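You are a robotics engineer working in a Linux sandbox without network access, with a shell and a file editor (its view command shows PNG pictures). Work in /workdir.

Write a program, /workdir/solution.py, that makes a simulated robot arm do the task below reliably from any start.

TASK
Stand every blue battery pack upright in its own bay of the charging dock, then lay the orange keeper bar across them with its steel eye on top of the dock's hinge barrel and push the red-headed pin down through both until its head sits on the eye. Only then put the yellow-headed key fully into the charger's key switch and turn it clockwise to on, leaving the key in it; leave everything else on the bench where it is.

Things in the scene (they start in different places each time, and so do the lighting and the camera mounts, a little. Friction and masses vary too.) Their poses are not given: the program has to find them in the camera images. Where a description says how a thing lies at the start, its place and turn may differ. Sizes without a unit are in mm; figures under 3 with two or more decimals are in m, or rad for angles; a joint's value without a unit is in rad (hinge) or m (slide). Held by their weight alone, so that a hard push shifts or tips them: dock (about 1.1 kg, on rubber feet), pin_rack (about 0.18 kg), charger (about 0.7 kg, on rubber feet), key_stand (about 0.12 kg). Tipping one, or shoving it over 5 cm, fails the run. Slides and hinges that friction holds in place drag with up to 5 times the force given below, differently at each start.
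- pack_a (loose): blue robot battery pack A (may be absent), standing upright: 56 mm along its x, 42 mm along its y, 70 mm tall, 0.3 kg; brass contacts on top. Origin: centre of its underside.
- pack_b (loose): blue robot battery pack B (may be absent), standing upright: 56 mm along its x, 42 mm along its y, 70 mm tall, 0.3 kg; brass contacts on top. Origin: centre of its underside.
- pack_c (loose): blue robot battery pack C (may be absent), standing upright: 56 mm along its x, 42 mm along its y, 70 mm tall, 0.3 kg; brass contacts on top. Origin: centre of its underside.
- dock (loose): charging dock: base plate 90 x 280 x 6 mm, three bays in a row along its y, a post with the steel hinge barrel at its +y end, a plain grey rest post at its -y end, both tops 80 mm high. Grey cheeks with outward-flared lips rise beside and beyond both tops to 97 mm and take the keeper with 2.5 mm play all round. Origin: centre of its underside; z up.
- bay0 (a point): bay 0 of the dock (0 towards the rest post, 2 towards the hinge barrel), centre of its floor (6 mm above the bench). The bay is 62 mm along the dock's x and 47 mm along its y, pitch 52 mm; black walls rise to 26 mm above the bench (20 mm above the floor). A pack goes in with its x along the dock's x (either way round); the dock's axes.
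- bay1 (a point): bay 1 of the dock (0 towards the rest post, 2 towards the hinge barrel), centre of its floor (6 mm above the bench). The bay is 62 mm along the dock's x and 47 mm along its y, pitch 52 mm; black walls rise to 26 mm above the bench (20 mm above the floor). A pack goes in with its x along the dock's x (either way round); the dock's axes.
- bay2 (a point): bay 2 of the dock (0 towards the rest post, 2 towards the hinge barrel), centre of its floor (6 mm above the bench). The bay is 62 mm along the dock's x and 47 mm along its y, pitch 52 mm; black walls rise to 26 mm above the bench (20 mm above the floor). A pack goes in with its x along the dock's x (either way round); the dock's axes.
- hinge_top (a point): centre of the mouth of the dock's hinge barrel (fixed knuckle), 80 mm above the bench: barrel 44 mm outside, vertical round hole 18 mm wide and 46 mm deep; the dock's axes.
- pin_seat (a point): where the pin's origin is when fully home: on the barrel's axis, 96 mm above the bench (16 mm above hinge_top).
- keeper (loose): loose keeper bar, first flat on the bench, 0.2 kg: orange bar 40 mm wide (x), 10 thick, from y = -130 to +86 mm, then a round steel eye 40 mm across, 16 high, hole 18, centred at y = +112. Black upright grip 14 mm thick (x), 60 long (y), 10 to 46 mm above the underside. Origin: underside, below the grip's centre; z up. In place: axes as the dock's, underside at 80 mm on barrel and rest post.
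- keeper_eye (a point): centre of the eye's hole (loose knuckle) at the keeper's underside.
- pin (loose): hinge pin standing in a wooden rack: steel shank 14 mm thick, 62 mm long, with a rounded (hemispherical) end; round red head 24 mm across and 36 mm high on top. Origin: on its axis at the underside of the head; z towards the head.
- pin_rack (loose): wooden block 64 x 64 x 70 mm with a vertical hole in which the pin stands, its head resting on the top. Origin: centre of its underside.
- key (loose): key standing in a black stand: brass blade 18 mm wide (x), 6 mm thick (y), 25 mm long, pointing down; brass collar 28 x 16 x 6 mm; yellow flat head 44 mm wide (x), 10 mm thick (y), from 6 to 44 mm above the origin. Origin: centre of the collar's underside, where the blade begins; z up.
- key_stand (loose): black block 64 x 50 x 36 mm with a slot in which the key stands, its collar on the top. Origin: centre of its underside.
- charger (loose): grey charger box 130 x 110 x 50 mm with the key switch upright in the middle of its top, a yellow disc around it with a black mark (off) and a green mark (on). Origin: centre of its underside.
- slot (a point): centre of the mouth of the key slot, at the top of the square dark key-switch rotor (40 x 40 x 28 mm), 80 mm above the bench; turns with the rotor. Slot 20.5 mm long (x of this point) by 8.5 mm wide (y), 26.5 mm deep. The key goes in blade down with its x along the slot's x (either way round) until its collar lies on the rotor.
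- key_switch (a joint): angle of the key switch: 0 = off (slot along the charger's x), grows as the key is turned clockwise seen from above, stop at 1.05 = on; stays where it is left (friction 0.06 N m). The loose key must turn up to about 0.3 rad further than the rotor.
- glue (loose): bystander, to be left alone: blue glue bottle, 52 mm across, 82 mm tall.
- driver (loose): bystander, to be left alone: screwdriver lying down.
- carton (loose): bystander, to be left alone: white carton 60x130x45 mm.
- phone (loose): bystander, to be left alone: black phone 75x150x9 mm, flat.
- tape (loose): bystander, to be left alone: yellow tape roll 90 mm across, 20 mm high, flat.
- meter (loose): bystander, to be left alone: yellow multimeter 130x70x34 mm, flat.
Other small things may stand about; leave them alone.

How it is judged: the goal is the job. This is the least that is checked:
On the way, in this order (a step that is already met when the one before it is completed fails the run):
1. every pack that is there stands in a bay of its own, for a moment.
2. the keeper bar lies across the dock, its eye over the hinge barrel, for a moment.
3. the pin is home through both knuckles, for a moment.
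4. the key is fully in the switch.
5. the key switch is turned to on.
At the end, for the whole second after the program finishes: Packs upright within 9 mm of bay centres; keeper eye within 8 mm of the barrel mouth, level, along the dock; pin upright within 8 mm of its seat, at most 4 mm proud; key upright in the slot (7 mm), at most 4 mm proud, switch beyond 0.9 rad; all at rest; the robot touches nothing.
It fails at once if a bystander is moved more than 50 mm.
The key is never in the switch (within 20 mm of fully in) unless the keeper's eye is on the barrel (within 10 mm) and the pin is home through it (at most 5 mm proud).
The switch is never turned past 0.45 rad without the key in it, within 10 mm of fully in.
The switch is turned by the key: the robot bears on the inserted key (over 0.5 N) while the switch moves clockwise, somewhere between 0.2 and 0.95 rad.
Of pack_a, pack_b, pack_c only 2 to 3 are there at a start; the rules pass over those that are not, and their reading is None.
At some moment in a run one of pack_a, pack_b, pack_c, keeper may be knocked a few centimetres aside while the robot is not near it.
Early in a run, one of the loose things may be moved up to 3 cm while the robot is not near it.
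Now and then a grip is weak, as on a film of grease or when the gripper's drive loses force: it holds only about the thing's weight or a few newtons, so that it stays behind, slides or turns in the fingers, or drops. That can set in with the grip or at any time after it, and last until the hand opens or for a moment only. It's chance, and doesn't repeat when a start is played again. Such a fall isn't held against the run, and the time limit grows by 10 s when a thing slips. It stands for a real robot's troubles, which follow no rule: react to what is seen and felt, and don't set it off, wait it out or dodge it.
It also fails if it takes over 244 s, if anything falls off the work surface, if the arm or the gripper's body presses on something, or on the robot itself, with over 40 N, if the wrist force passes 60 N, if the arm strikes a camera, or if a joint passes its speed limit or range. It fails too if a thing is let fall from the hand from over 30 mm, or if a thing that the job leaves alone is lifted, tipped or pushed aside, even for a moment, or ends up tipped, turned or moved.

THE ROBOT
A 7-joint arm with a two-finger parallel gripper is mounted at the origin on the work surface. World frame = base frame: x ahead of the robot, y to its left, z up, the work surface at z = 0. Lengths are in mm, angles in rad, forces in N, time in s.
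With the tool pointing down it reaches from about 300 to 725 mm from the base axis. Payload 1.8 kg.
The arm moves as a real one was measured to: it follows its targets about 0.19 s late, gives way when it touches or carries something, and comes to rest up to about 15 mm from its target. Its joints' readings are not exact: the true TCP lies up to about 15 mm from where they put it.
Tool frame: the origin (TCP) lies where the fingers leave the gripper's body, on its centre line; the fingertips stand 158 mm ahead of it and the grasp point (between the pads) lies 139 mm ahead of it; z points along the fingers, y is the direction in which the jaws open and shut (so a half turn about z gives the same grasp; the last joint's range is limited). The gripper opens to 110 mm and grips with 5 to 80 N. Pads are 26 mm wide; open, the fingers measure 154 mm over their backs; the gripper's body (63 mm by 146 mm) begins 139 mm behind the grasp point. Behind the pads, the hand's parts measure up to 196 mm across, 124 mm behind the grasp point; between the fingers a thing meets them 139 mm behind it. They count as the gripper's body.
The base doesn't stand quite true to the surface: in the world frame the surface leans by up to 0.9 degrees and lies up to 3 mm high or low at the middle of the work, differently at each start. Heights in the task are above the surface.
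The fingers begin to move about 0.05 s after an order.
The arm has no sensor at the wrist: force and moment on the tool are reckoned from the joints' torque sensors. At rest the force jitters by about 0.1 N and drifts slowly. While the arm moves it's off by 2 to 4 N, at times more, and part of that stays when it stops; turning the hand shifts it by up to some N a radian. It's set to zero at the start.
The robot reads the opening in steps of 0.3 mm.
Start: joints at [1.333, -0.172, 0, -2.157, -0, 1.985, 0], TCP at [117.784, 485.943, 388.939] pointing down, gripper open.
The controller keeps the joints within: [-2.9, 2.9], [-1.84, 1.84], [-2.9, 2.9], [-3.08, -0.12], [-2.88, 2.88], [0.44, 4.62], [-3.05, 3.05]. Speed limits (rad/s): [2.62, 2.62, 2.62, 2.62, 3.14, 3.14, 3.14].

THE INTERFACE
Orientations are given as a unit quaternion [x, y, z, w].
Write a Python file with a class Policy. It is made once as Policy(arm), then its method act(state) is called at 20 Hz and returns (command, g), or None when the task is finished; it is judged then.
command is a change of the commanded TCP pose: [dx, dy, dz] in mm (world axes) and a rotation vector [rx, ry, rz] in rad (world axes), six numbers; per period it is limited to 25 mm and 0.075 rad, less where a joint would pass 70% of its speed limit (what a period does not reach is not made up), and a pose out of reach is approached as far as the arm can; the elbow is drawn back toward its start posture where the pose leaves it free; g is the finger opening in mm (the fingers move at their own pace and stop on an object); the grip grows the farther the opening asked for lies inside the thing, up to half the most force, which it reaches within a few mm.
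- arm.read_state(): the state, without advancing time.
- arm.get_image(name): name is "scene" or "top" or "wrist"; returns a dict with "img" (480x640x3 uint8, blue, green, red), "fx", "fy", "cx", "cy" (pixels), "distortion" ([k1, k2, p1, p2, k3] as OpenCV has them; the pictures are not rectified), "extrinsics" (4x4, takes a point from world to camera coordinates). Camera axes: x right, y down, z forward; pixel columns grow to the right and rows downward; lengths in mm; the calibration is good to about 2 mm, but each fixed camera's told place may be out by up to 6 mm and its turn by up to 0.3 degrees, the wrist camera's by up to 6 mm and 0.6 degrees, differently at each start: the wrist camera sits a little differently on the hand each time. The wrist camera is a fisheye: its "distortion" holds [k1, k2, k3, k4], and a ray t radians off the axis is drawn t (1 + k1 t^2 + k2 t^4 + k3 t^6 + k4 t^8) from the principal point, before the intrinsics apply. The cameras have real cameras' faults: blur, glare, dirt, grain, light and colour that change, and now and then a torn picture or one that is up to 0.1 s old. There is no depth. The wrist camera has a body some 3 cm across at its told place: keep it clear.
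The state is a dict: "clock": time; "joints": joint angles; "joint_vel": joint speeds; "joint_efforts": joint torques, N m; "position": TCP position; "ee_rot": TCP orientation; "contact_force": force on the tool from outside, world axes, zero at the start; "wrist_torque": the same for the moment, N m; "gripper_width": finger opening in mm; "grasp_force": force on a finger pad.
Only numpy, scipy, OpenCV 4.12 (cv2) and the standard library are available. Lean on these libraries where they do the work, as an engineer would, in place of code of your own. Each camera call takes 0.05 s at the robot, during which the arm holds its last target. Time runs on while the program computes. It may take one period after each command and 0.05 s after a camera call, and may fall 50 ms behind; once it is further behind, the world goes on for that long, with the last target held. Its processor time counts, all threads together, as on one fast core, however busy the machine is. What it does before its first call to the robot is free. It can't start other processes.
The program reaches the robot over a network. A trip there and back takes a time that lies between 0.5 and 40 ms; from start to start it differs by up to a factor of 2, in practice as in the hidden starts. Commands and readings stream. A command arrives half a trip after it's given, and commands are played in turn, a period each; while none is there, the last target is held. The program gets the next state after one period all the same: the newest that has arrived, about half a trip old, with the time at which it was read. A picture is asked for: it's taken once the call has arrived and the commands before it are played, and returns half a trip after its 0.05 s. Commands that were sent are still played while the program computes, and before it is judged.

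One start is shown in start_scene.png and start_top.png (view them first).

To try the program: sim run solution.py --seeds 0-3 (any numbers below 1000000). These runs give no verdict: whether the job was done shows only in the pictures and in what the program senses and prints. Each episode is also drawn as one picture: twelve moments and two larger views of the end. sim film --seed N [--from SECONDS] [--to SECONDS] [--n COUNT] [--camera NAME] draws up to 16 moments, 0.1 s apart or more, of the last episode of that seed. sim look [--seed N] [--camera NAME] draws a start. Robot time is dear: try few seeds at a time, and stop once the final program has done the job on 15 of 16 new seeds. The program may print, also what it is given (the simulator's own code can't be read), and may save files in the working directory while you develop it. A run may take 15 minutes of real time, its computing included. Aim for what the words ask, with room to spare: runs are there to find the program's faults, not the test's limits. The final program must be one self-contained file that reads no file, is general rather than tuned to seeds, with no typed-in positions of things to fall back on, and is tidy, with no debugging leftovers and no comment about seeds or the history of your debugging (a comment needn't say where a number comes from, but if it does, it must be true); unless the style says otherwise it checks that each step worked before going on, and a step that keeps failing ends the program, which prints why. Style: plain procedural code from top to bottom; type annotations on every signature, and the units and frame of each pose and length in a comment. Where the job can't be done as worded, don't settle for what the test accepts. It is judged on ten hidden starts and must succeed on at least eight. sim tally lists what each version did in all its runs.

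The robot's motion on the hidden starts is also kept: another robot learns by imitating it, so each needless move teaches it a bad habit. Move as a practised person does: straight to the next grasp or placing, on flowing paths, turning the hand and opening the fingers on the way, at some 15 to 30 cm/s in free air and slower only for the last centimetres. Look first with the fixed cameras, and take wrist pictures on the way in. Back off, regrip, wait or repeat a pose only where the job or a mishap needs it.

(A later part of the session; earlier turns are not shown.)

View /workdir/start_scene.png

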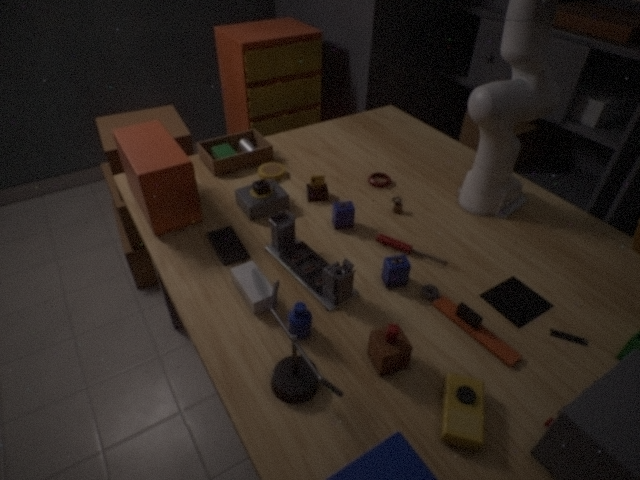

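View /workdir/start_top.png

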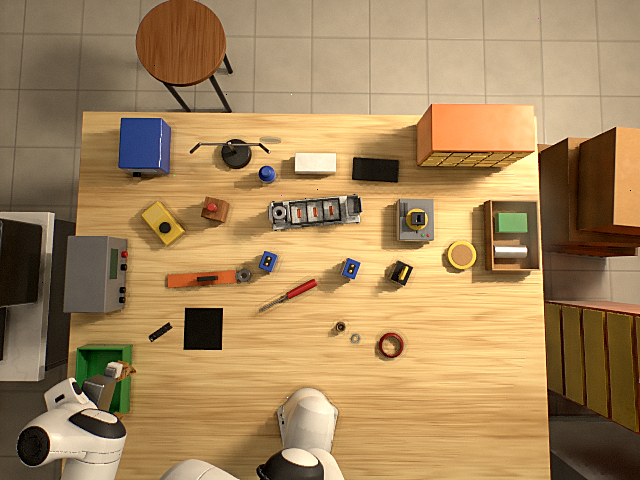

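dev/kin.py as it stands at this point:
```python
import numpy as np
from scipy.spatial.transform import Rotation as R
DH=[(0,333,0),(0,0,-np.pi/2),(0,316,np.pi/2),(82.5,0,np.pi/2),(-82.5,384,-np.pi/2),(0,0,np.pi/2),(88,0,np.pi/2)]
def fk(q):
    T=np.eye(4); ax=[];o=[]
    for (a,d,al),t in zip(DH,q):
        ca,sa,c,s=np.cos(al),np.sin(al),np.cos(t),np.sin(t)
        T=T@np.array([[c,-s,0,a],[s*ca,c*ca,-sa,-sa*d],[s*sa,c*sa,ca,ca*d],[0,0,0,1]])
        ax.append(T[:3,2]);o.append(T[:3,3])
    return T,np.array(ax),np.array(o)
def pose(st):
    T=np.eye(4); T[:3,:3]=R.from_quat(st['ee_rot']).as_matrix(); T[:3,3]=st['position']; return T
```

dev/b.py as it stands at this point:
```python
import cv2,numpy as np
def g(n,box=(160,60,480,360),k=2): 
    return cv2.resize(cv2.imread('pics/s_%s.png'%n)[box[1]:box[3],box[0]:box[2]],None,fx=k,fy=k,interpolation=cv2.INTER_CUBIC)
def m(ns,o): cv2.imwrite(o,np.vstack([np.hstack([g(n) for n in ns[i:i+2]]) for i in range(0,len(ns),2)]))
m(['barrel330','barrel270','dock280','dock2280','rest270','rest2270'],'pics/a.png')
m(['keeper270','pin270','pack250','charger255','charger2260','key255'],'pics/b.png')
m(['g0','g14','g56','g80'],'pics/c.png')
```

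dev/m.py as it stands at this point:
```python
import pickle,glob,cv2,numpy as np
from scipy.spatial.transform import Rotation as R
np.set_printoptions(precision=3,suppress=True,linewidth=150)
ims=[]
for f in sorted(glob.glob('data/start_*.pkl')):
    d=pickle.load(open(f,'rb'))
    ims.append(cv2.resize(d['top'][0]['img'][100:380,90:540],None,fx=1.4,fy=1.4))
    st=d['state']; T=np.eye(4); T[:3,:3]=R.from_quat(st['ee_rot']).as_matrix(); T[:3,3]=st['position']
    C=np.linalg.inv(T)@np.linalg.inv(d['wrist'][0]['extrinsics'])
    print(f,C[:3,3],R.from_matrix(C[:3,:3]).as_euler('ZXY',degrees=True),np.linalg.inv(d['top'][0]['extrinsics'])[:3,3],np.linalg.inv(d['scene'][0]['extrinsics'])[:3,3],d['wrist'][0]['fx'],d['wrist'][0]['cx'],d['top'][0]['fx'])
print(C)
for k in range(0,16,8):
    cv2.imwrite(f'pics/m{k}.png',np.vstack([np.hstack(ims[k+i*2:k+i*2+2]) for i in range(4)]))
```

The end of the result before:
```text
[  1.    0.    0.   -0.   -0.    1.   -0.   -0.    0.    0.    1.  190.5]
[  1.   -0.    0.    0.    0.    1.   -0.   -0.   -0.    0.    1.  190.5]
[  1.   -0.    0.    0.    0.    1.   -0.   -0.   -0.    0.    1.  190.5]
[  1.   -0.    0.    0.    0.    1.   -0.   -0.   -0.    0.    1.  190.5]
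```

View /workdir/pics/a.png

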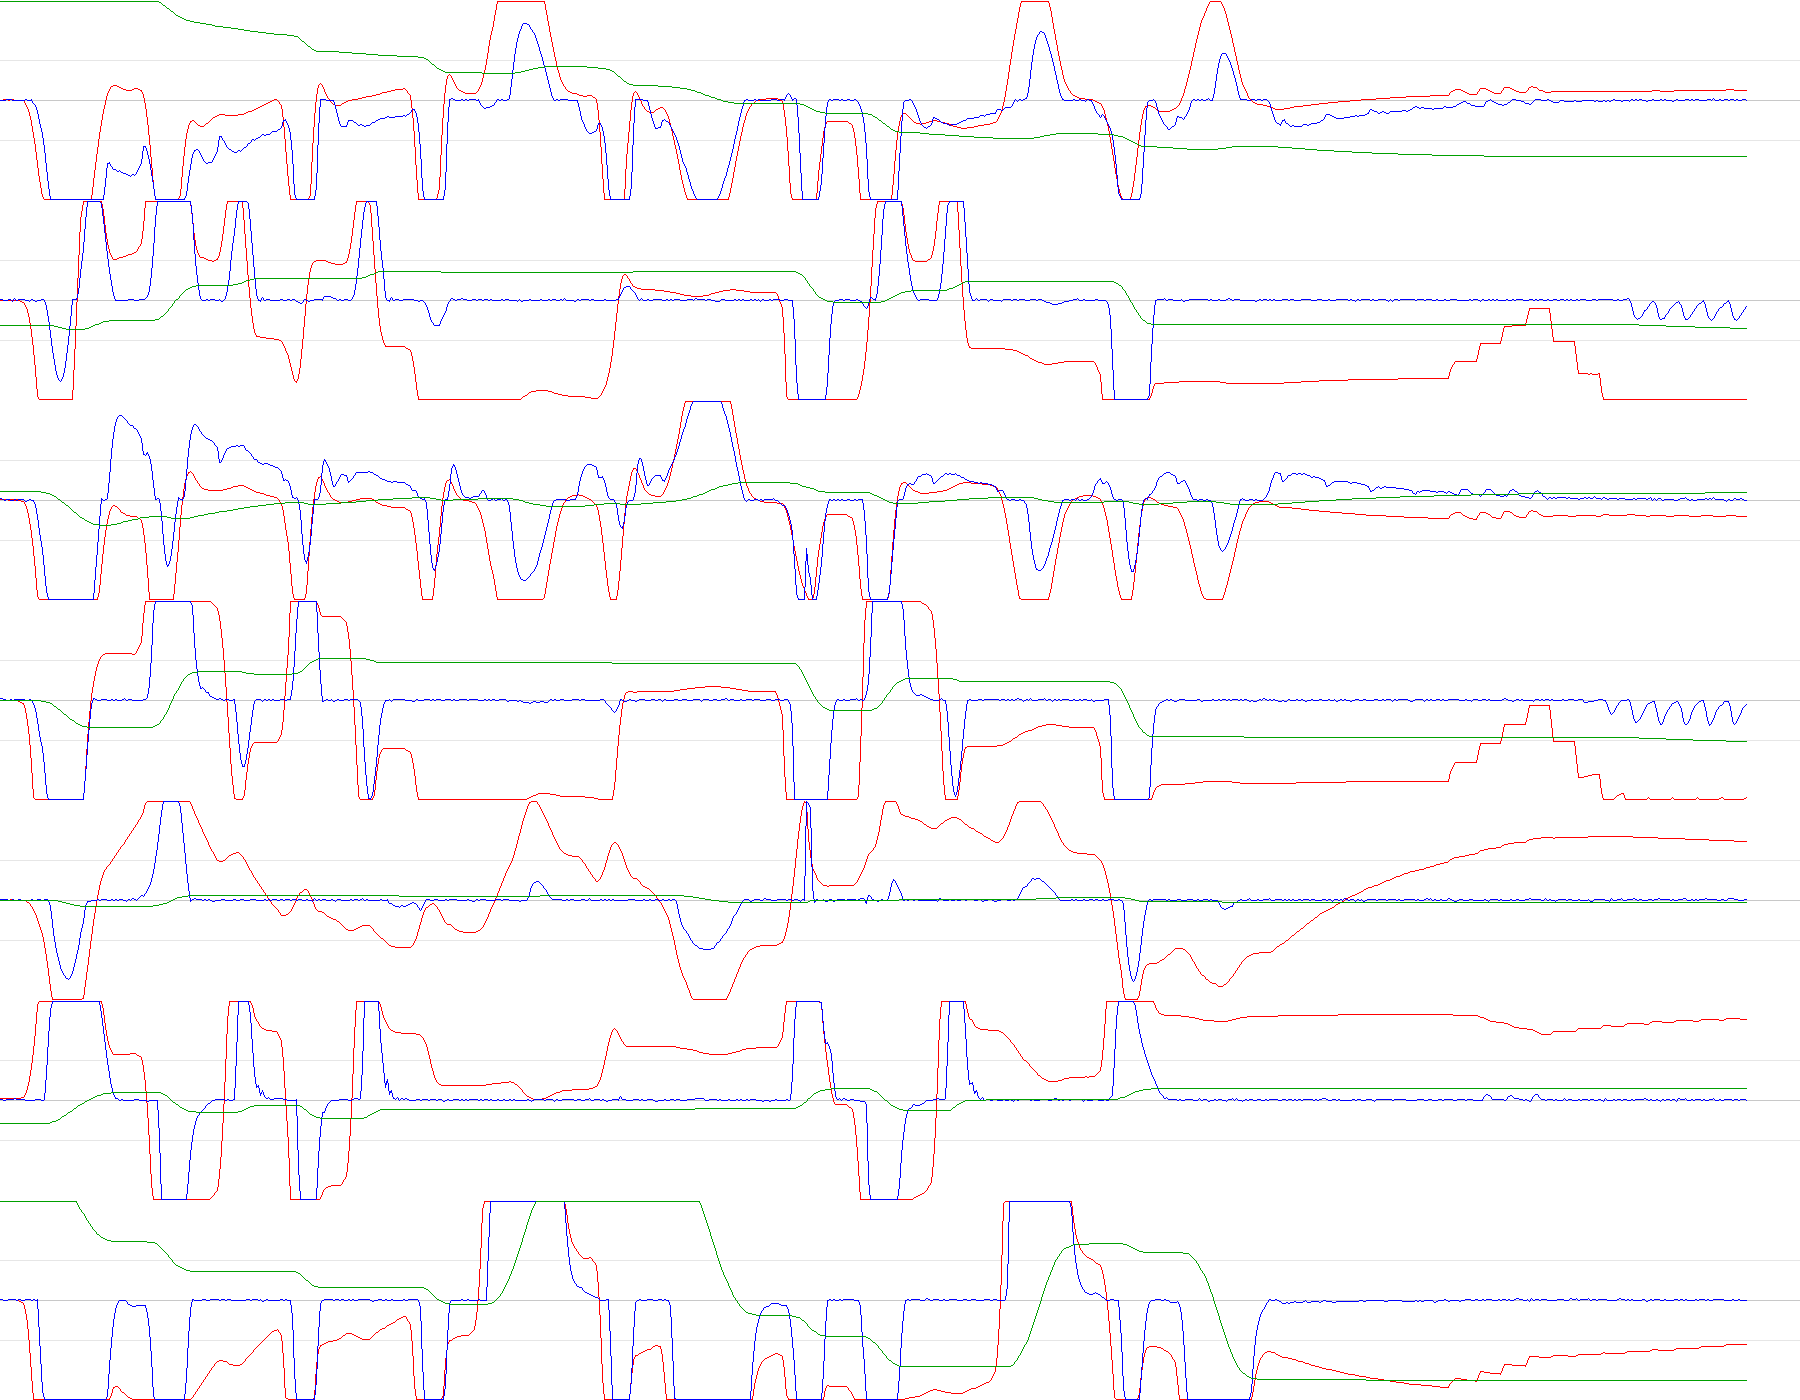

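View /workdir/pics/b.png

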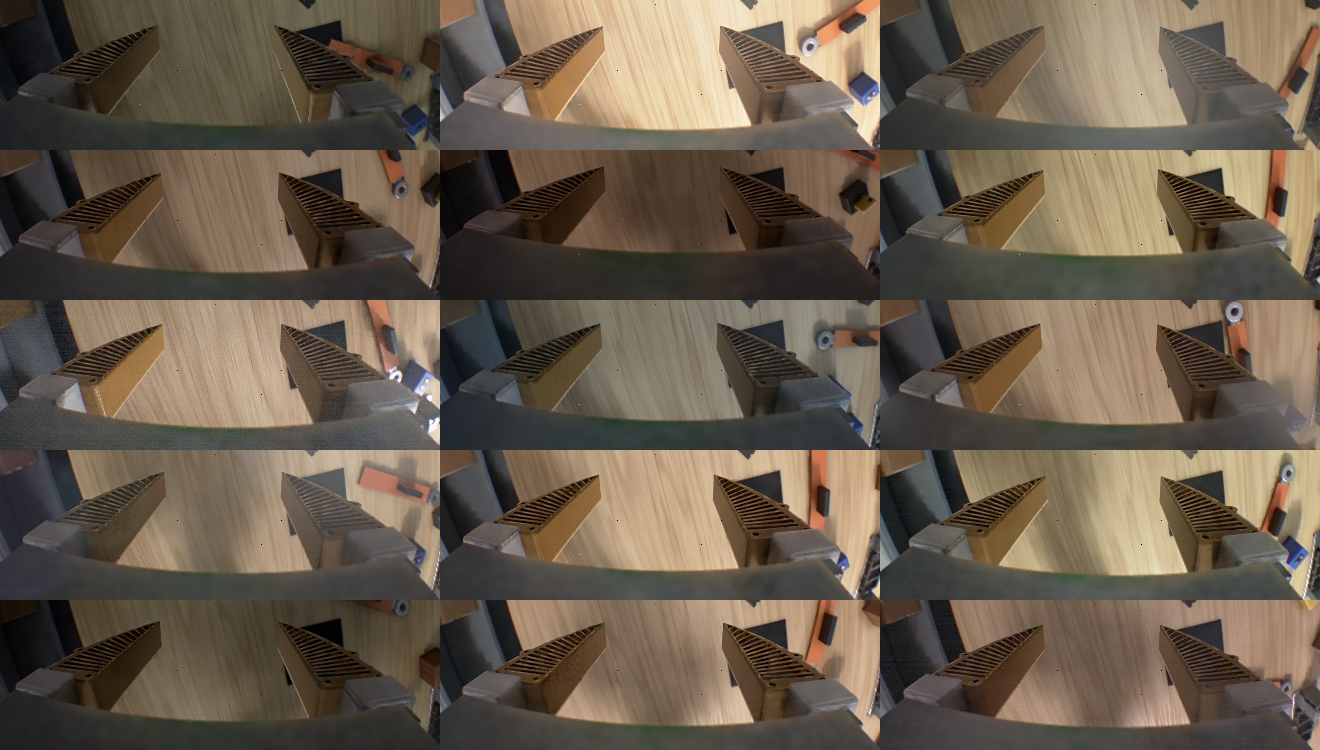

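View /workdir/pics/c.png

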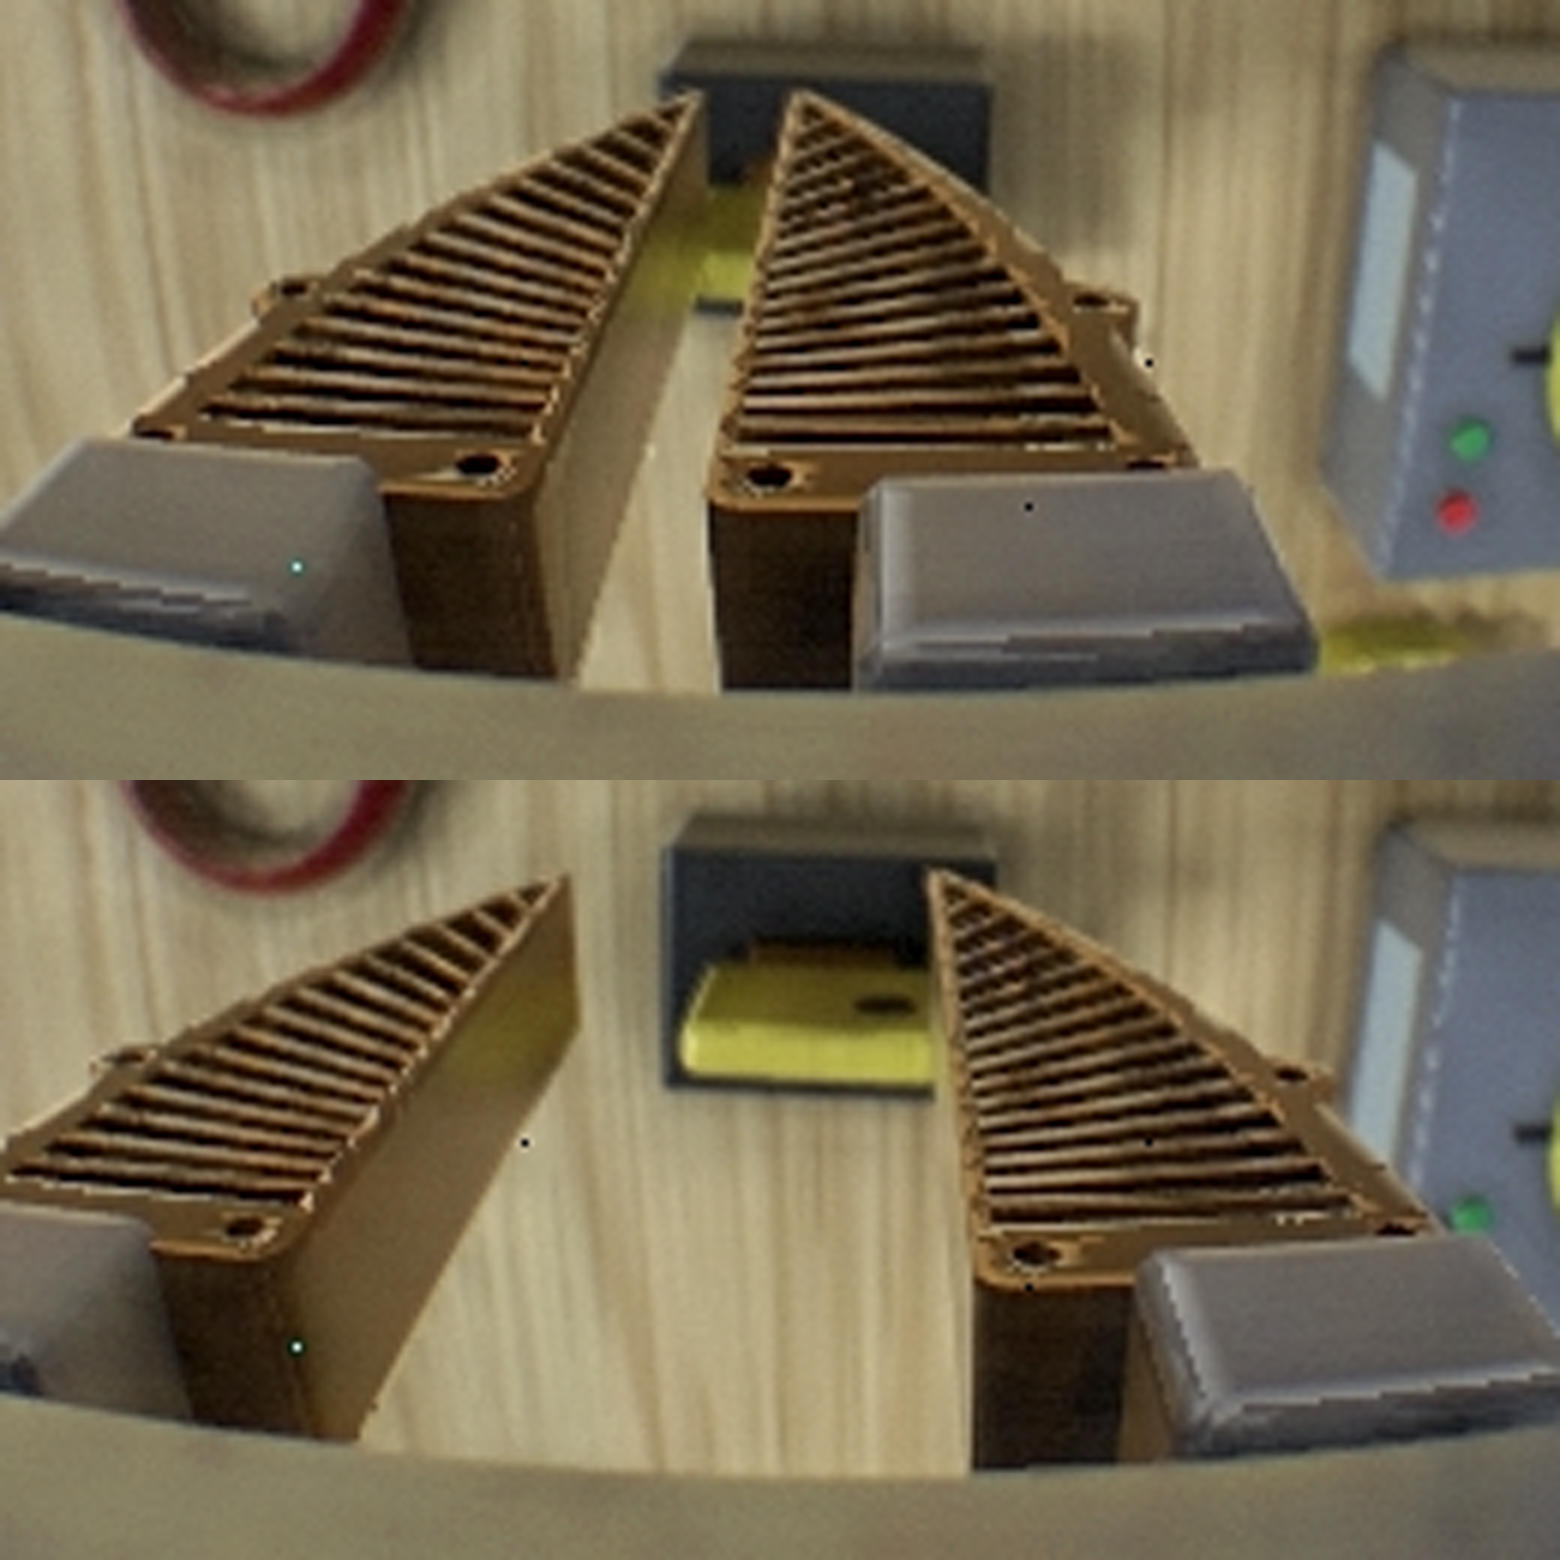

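```bash
cd /workdir; which gcc g++ cc clang; cat > dev/ident.py <<'E'
import pickle,numpy as np,sys
sys.path.insert(0,'dev'); from kin import *
from scipy.optimize import least_squares
np.set_printoptions(precision=3,suppress=True,linewidth=170)
log,pics=pickle.load(open('data/survey.pkl','rb'))
t=np.array([l[0]['clock'] for l in log]); q=np.array([l[0]['joints'] for l in log]); qd=np.array([l[0]['joint_vel'] for l in log])
def jac(q,off):
    T,ax,o=fk(q); p=T[:3,3]+T[:3,2]*off
    return T,p,np.vstack([np.cross(ax,p-o).T/1000,ax.T])
def ik(lam):
    qc=q[0].copy(); out=[]
    for st,p,y,g in log:
        Rd=(R.from_euler('z',y)*R.from_euler('x',np.pi)).as_matrix()
        for it in range(3):
            T,pp,J=jac(qc,190.5); Ji=np.linalg.pinv(J)
            qc=qc+Ji@np.r_[(p-pp)/1000,R.from_matrix(Rd@T[:3,:3].T).as_rotvec()]
            if it==0: qc=qc+lam*(np.eye(7)-Ji@J)@((q[0]-qc)*W)
        out.append(qc.copy())
    return np.array(out)
for W in (np.ones(7),np.array([0,0,1,0,0,0,0.]),np.array([1,1,1,1,1,1,0.])):
  for lam in (0.01,0.02,0.05,0.1):
    qc=ik(lam); print(W,lam,np.sqrt(((qc[:-4]-q[4:])**2).mean(0)))
print(q[::40])
E
python3 dev/ident.py
```

```text
[1. 1. 1. 1. 1. 1. 1.] 0.01 [0.743 0.212 0.751 0.033 0.371 0.082 0.266]
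[1. 1. 1. 1. 1. 1. 1.] 0.02 [0.762 0.247 0.764 0.035 0.404 0.103 0.29 ]
[1. 1. 1. 1. 1. 1. 1.] 0.05 [0.777 0.27  0.776 0.036 0.427 0.116 0.306]
[1. 1. 1. 1. 1. 1. 1.] 0.1 [0.783 0.275 0.781 0.036 0.432 0.119 0.31 ]
[0. 0. 1. 0. 0. 0. 0.] 0.01 [0.189 0.029 0.204 0.033 0.07  0.021 0.055]
[0. 0. 1. 0. 0. 0. 0.] 0.02 [0.065 0.027 0.073 0.033 0.028 0.022 0.037]
[0. 0. 1. 0. 0. 0. 0.] 0.05 [0.033 0.027 0.032 0.033 0.016 0.022 0.036]
[0. 0. 1. 0. 0. 0. 0.] 0.1 [0.072 0.027 0.073 0.033 0.023 0.022 0.039]
[1. 1. 1. 1. 1. 1. 0.] 0.01 [0.688 0.124 0.711 0.031 0.282 0.033 0.195]
[1. 1. 1. 1. 1. 1. 0.] 0.02 [0.66  0.108 0.683 0.031 0.26  0.027 0.179]
[1. 1. 1. 1. 1. 1. 0.] 0.05 [0.645 0.099 0.668 0.031 0.246 0.024 0.17 ]
[1. 1. 1. 1. 1. 1. 0.] 0.1 [0.642 0.096 0.664 0.031 0.242 0.023 0.168]
[[ 1.333 -0.171  0.    -2.157  0.     1.985 -0.   ]
 [ 1.069 -0.202 -0.296 -2.422 -0.061  2.214 -0.674]
 [ 0.75   0.017 -0.264 -2.176 -0.003  2.217 -1.067]
 [ 0.544  0.293 -0.144 -1.891  0.043  2.163 -1.181]
 [ 0.342  0.293 -0.113 -1.734  0.043  2.034 -1.344]
 [ 0.254  0.368 -0.062 -1.778  0.037  2.13  -1.377]
 [ 0.133  0.356 -0.075 -1.778  0.037  2.13  -1.142]
 [ 0.182  0.356 -0.127 -1.78   0.045  2.13   0.025]
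 [-0.021  0.361 -0.081 -1.784  0.042  2.13  -0.175]
 [-0.175  0.361  0.09  -1.784 -0.027  2.13  -1.626]
 [-0.269  0.06  -0.005 -2.258 -0.003  2.335 -1.832]
 [-0.481  0.172 -0.098 -1.932  0.003  2.112 -2.139]
 [-0.523  0.267 -0.057 -1.971  0.004  2.22  -1.993]
 [-0.481  0.265 -0.101 -1.971  0.022  2.22  -0.908]
 [-0.628 -0.166 -0.102 -2.521 -0.017  2.335 -1.033]
 [-0.603 -0.166 -0.128 -2.521 -0.021  2.335 -2.265]
 [-0.662 -0.166 -0.069 -2.522 -0.021  2.335 -2.27 ]
 [-0.691 -0.166 -0.039 -2.522 -0.021  2.335 -2.273]
 [-0.701 -0.166 -0.022 -2.522 -0.021  2.338 -2.273]
 [-0.703 -0.166 -0.016 -2.526 -0.021  2.339 -2.273]
 [-0.705 -0.19  -0.013 -2.552 -0.021  2.339 -2.273]]
which: no gcc in (/usr/local/sbin:/usr/local/bin:/usr/sbin:/usr/bin:/sbin:/bin)
which: no g++ in (/usr/local/sbin:/usr/local/bin:/usr/sbin:/usr/bin:/sbin:/bin)
which: no cc in (/usr/local/sbin:/usr/local/bin:/usr/sbin:/usr/bin:/sbin:/bin)
which: no clang in (/usr/local/sbin:/usr/local/bin:/usr/sbin:/usr/bin:/sbin:/bin)
```

```bash
cd /workdir; cat >> dev/ident.py <<'E'
print('-----')
W=np.array([0,0,1,0,0,0,0.])
from scipy.interpolate import interp1d
from scipy.signal import savgol_filter
qdd=np.gradient(qd,t,axis=0)
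J=np.array([jac(x,0)[2] for x in q]); 
def res(x,qc,ret=False):
    Kq=np.exp(x[:7]);Kx=np.exp(np.repeat(x[7:9],3));Dq=np.exp(x[9:16]);Dx=np.exp(np.repeat(x[16:18],3));F=x[18:25];M=x[25:32];b=x[32:39];dl=x[39]
    e=interp1d(t+dl,qc,axis=0,bounds_error=False,fill_value=(qc[0],qc[-1]))(t)-q
    K=np.diag(Kq)+np.einsum('nki,k,nkj->nij',J,Kx,J); D=np.diag(Dq)+np.einsum('nki,k,nkj->nij',J,Dx,J)
    tau=np.einsum('nij,nj->ni',K,e)-np.einsum('nij,nj->ni',D,qd)-M*qdd-b
    mov=np.abs(qd)>0.008
    r=np.where(mov,tau-F*np.sign(qd),np.sign(tau)*np.maximum(np.abs(tau)-F,0))
    if ret: return tau
    return np.r_[np.linalg.solve(K,r[...,None])[...,0].ravel()*100,(x-x0)[:18]*0.3,(x[7]-x0[7])*100]
x0=np.r_[np.log([40,30,50,25,35,25,10,750,15,4,6,5,5,3,2,1,37,2]),np.ones(7)*.5,np.ones(7)*.3,np.zeros(7),0.05]
for lam in (0.03,0.035,0.04,0.045,0.05):
    qc=ik(lam); s=least_squares(res,x0,args=(qc,),loss='soft_l1',f_scale=0.2,max_nfev=30); x=s.x
    print(lam,s.cost,np.sqrt((s.fun**2).mean()),'\nKq',np.exp(x[:7]),np.exp(x[7:9]),'\nD',np.exp(x[9:16]),np.exp(x[16:18]),'\nF',x[18:25],'\nM',x[25:32],'\nb',x[32:39],x[39])
E
python3 dev/ident.py | sed -n '/-----/,$p'
```

```text
-----
0.03 281.6224943114737 0.603867422396104 
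Kq [159.829 133.322  61.926  90.842 119.049 165.696   5.376] [714.938  10.311] 
D [ 1.287 29.045  0.094 18.523  6.438 19.502  0.869] [67.636  1.139] 
F [4.398 3.567 0.608 2.723 2.777 4.07  0.225] 
M [ 1.935  3.144  1.415  0.911 -0.342  1.179  0.051] 
b [ 3.926 -2.648 -1.567  0.68   0.586 -0.305 -0.053] 0.13562584300751065
0.035 135.3067861085559 0.36663721945014555 
Kq [182.264 130.646 120.356  86.56  111.463 165.025   5.657] [748.701   8.641] 
D [ 6.368 25.797  0.72  15.921  7.335 15.722  0.642] [53.96   0.824] 
F [4.173 3.46  1.778 2.595 2.133 3.994 0.212] 
M [ 2.42   2.462  1.778  0.252  0.255  0.716 -0.003] 
b [ 1.658 -2.774 -1.464  0.653  0.538 -0.263 -0.029] 0.1611544923067293
0.04 123.2162598936014 0.34497262210081453 
Kq [ 91.404 150.495 210.114  99.033 116.488 167.98    8.282] [737.426  13.424] 
D [16.83  29.29  23.178 19.939  3.399 15.642  0.942] [25.817  1.282] 
F [1.759 3.872 2.803 2.818 2.366 4.139 0.349] 
M [ 2.631  2.594  1.974  0.341  0.886  0.785 -0.016] 
b [-0.397 -2.966 -0.039  0.596  0.274 -0.242 -0.03 ] 0.16036097623352788
0.045 183.92748250639337 0.45993665879712864 
Kq [ 41.718 152.039 222.62  101.979 104.877 170.157  11.168] [779.332  18.633] 
D [17.508 29.118 28.821 20.458  1.208 15.083  1.176] [19.701  1.716] 
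F [0.703 3.901 3.102 2.778 2.345 4.2   0.501] 
M [ 2.278  2.524  2.031  0.25   1.356  0.758 -0.037] 
b [-0.684 -3.02   1.838  0.597  0.056 -0.209 -0.031] 0.1653307654036412
0.05 252.13671915119383 0.6047003627204793 
Kq [ 70.261 186.654 219.157 125.894  99.189 209.84   13.714] [751.741  30.092] 
D [25.291 36.5   37.81  26.183  0.589 20.348  1.679] [5.877 2.99 ] 
F [0.997 4.632 3.686 3.251 2.569 5.396 0.752] 
M [ 3.126  3.212  4.402  0.62   1.729  1.173 -0.035] 
b [-1.414 -3.334  3.192  0.523 -0.129 -0.29  -0.039] 0.1564096616049365
```

```bash
cd /workdir; sed -i '/^for W in/,$d' dev/ident.py; cat > dev/ident2.py <<'E'
exec(open('dev/ident.py').read())
import cv2
W=np.array([0,0,1,0,0,0,0.])
fd=np.gradient(q,t,axis=0); print('velratio',(fd*qd).sum(0)/(qd*qd).sum(0))
qc=ik(0.038)
dt=0.01; tt=np.arange(0,t[-1],dt)
def sim(x,j):
    d,T,h,b,m=x
    u=np.interp(tt-d,t,qc[:,j]); p=q[0,j]; v=0; out=[]
    for c in u:
        f=m*v/dt+(c-p-b); f=max(abs(f)-h,0)*(1 if f>0 else -1)
        v=f/(m/dt+T); p+=v*dt; out.append(p)
    return np.interp(t,tt,out)
im=np.full((7*200,1800,3),255,np.uint8)
for j in range(7):
    s=least_squares(lambda x:sim(x,j)-q[:,j],[.08,.1,.01,0,.003],bounds=([0,0,0,-1,0],[1,1,1,1,1]),x_scale=[.1,.1,.01,.01,.003],diff_step=1e-2)
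    print(j+1,s.x*1000,np.sqrt((s.fun**2).mean())*1000)
    cv2.line(im,(0,j*200+100),(1800,j*200+100),(200,200,200))
    for v,c in (((np.interp(t-.22,t,qc[:,j])-q[:,j])*2000,(0,0,255)),(-s.fun*2000,(0,160,0)),(qd[:,j]*150,(255,0,0))):
        cv2.polylines(im,[np.c_[t*41,j*200+100-np.clip(v,-99,99)].astype(np.int32)],False,c)
cv2.imwrite('pics/a.png',im)
E
python3 dev/ident2.py
```

View /workdir/pics/a.png

```text
velratio [0.994 0.993 0.995 0.996 0.953 0.993 0.995]
1 [141.687  69.994  18.705   4.69   12.521] 5.063754973139117
2 [142.31  202.862  12.827 -13.012  16.703] 6.450644823289196
3 [198.978  22.989  12.523   0.353   4.013] 5.8684905374429315
4 [147.655 182.074  19.291  -0.876   6.553] 7.908643838762756
5 [164.959  92.861  16.832   1.765   0.017] 3.7615888462921196
6 [104.491 167.697  23.759  -3.772  14.06 ] 4.097228958265498
7 [ 90.713 173.569  18.315  -2.805  11.628] 5.026689627700885
```

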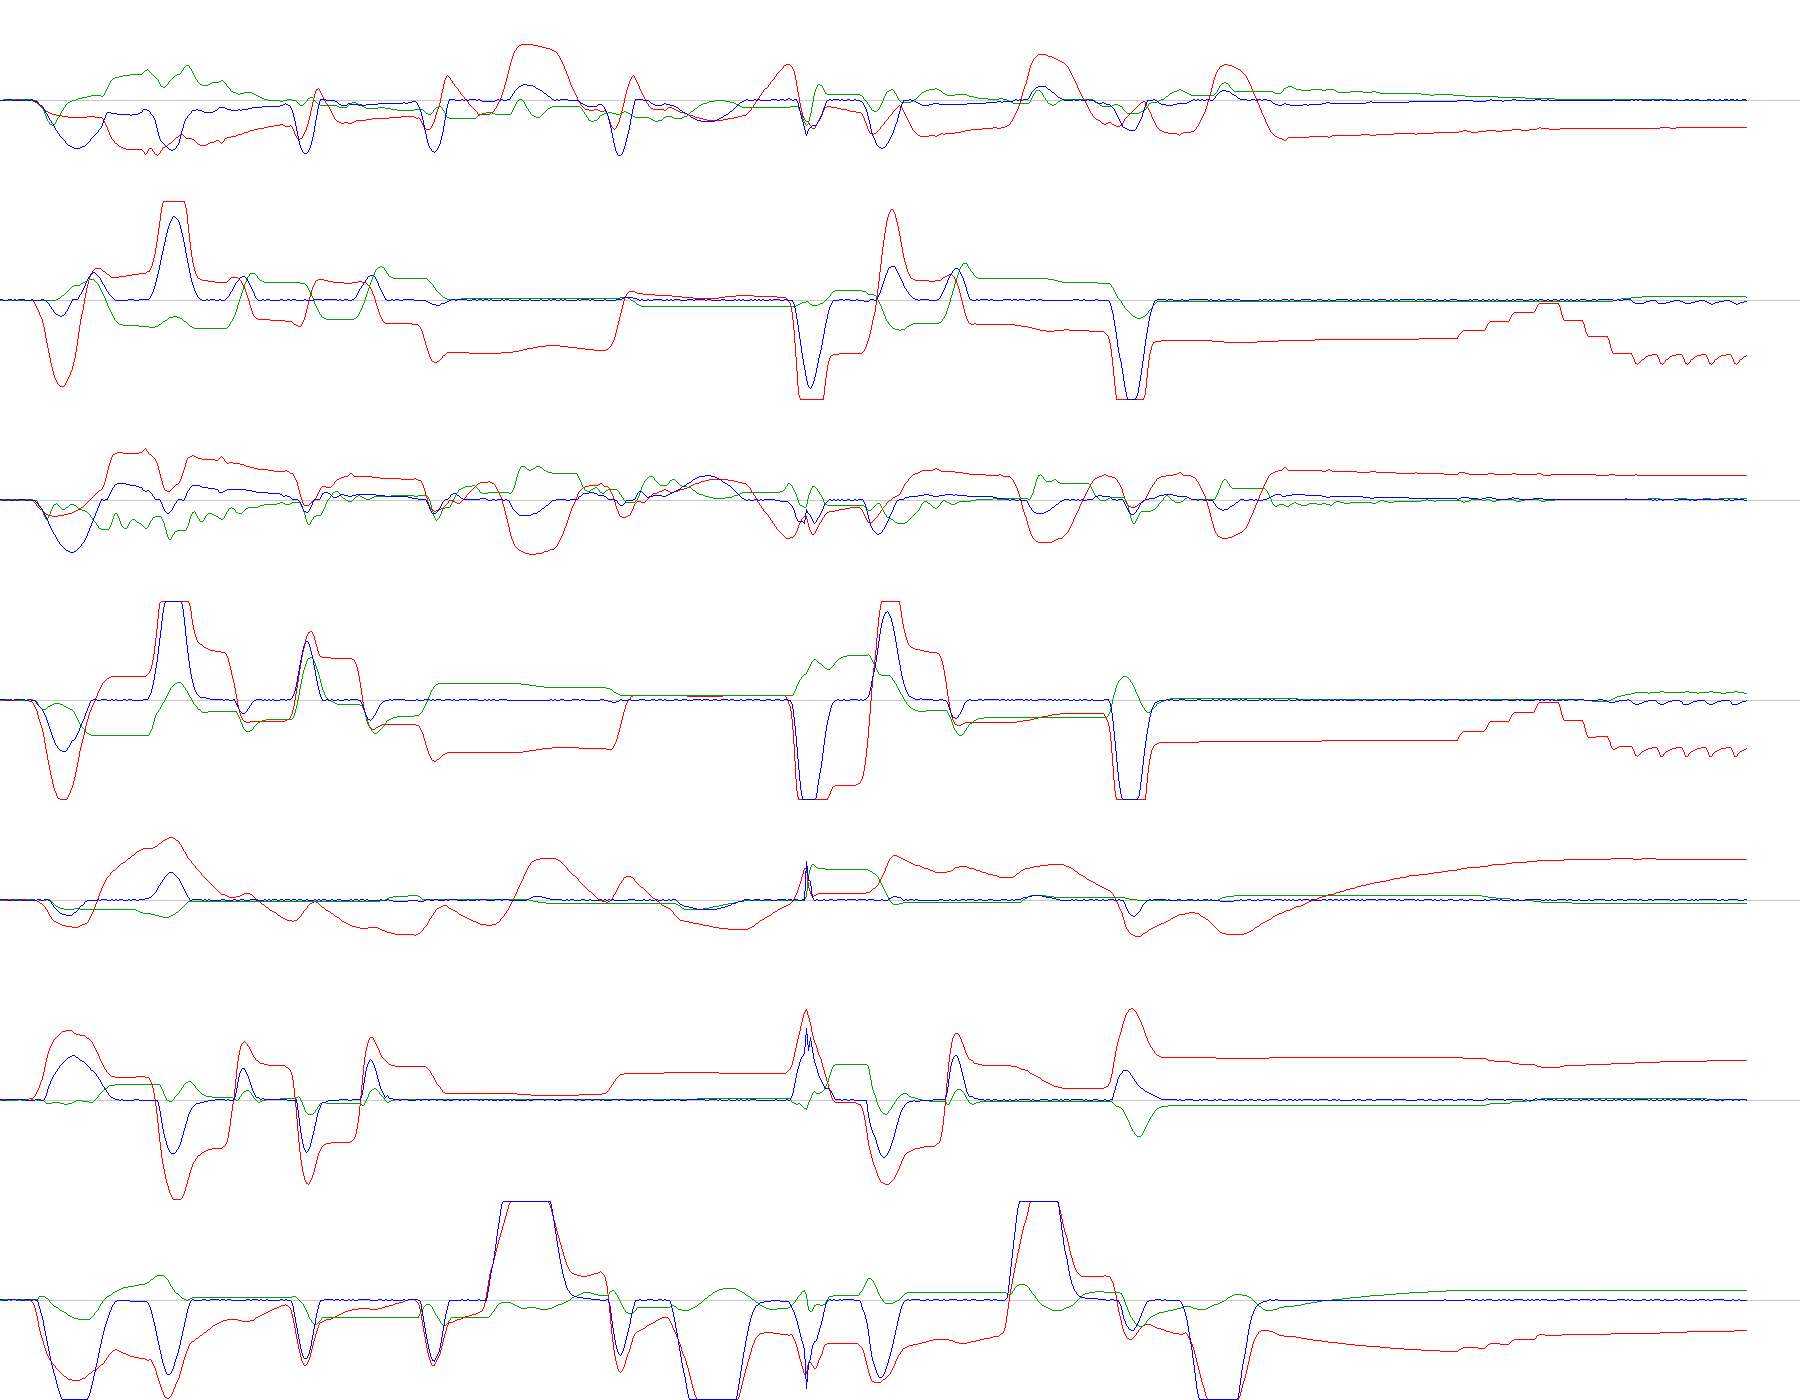

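```bash
cd /workdir; cat > dev/rect.py <<'E'
import pickle,cv2,numpy as np,glob,sys
sys.path.insert(0,'dev'); from kin import *
def proj(pic,E,P):
    c=P@E[:3,:3].T+E[:3,3]; r=np.hypot(c[...,0],c[...,1]); t=np.arctan2(r,c[...,2]); k=pic['distortion']
    s=t*(1+k[0]*t**2+k[1]*t**4+k[2]*t**6+k[3]*t**8)/r
    return np.stack([pic['fx']*c[...,0]*s+pic['cx'],pic['fy']*c[...,1]*s+pic['cy']],-1).astype(np.float32)
def grid(im,x0,y0,k,step=10):
    for v in range(int(np.ceil(x0/step))*step,int(x0+im.shape[1]/k),step):
        u=int((v-x0)*k); im[::4,u]=(255,255,0); 
        if v%20==0: cv2.putText(im,str(v),(u,12),0,.4,(255,255,255))
    for v in range(int(np.floor(y0/step))*step,int(y0-im.shape[0]/k),-step):
        u=int((y0-v)*k); im[u,::4]=(255,255,0); cv2.putText(im,str(v),(0,u),0,.4,(255,255,255))
    return im
if __name__=='__main__':
    Y,Z=np.meshgrid(np.arange(-130,130,1/6),np.arange(190,20,-1/6)); P=np.stack([Y*0+13,Y,Z],-1)
    acc=[]
    for f in sorted(glob.glob('data/start_*.pkl')):
        d=pickle.load(open(f,'rb')); p=d['wrist'][0]; E=p['extrinsics']@pose(d['state'])
        acc.append(cv2.remap(p['img'],proj(p,E,P),None,cv2.INTER_CUBIC))
    cv2.imwrite('pics/a.png',np.vstack([grid(acc[5].copy(),-130,190,6),grid(np.mean(acc,0).astype(np.uint8),-130,190,6)]))
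    print(E)
E
python3 dev/rect.py
```

View /workdir/pics/a.png

```text
[[-1.19874342e-03  9.99999160e-01 -4.93431421e-04 -1.62901733e+01]
 [-9.77722078e-01 -1.27561011e-03 -2.09899765e-01  5.47266841e+01]
 [-2.09900219e-01  2.30822832e-04  9.77722785e-01  7.67579358e+01]
 [ 0.00000000e+00  0.00000000e+00  0.00000000e+00  1.00000000e+00]]
```

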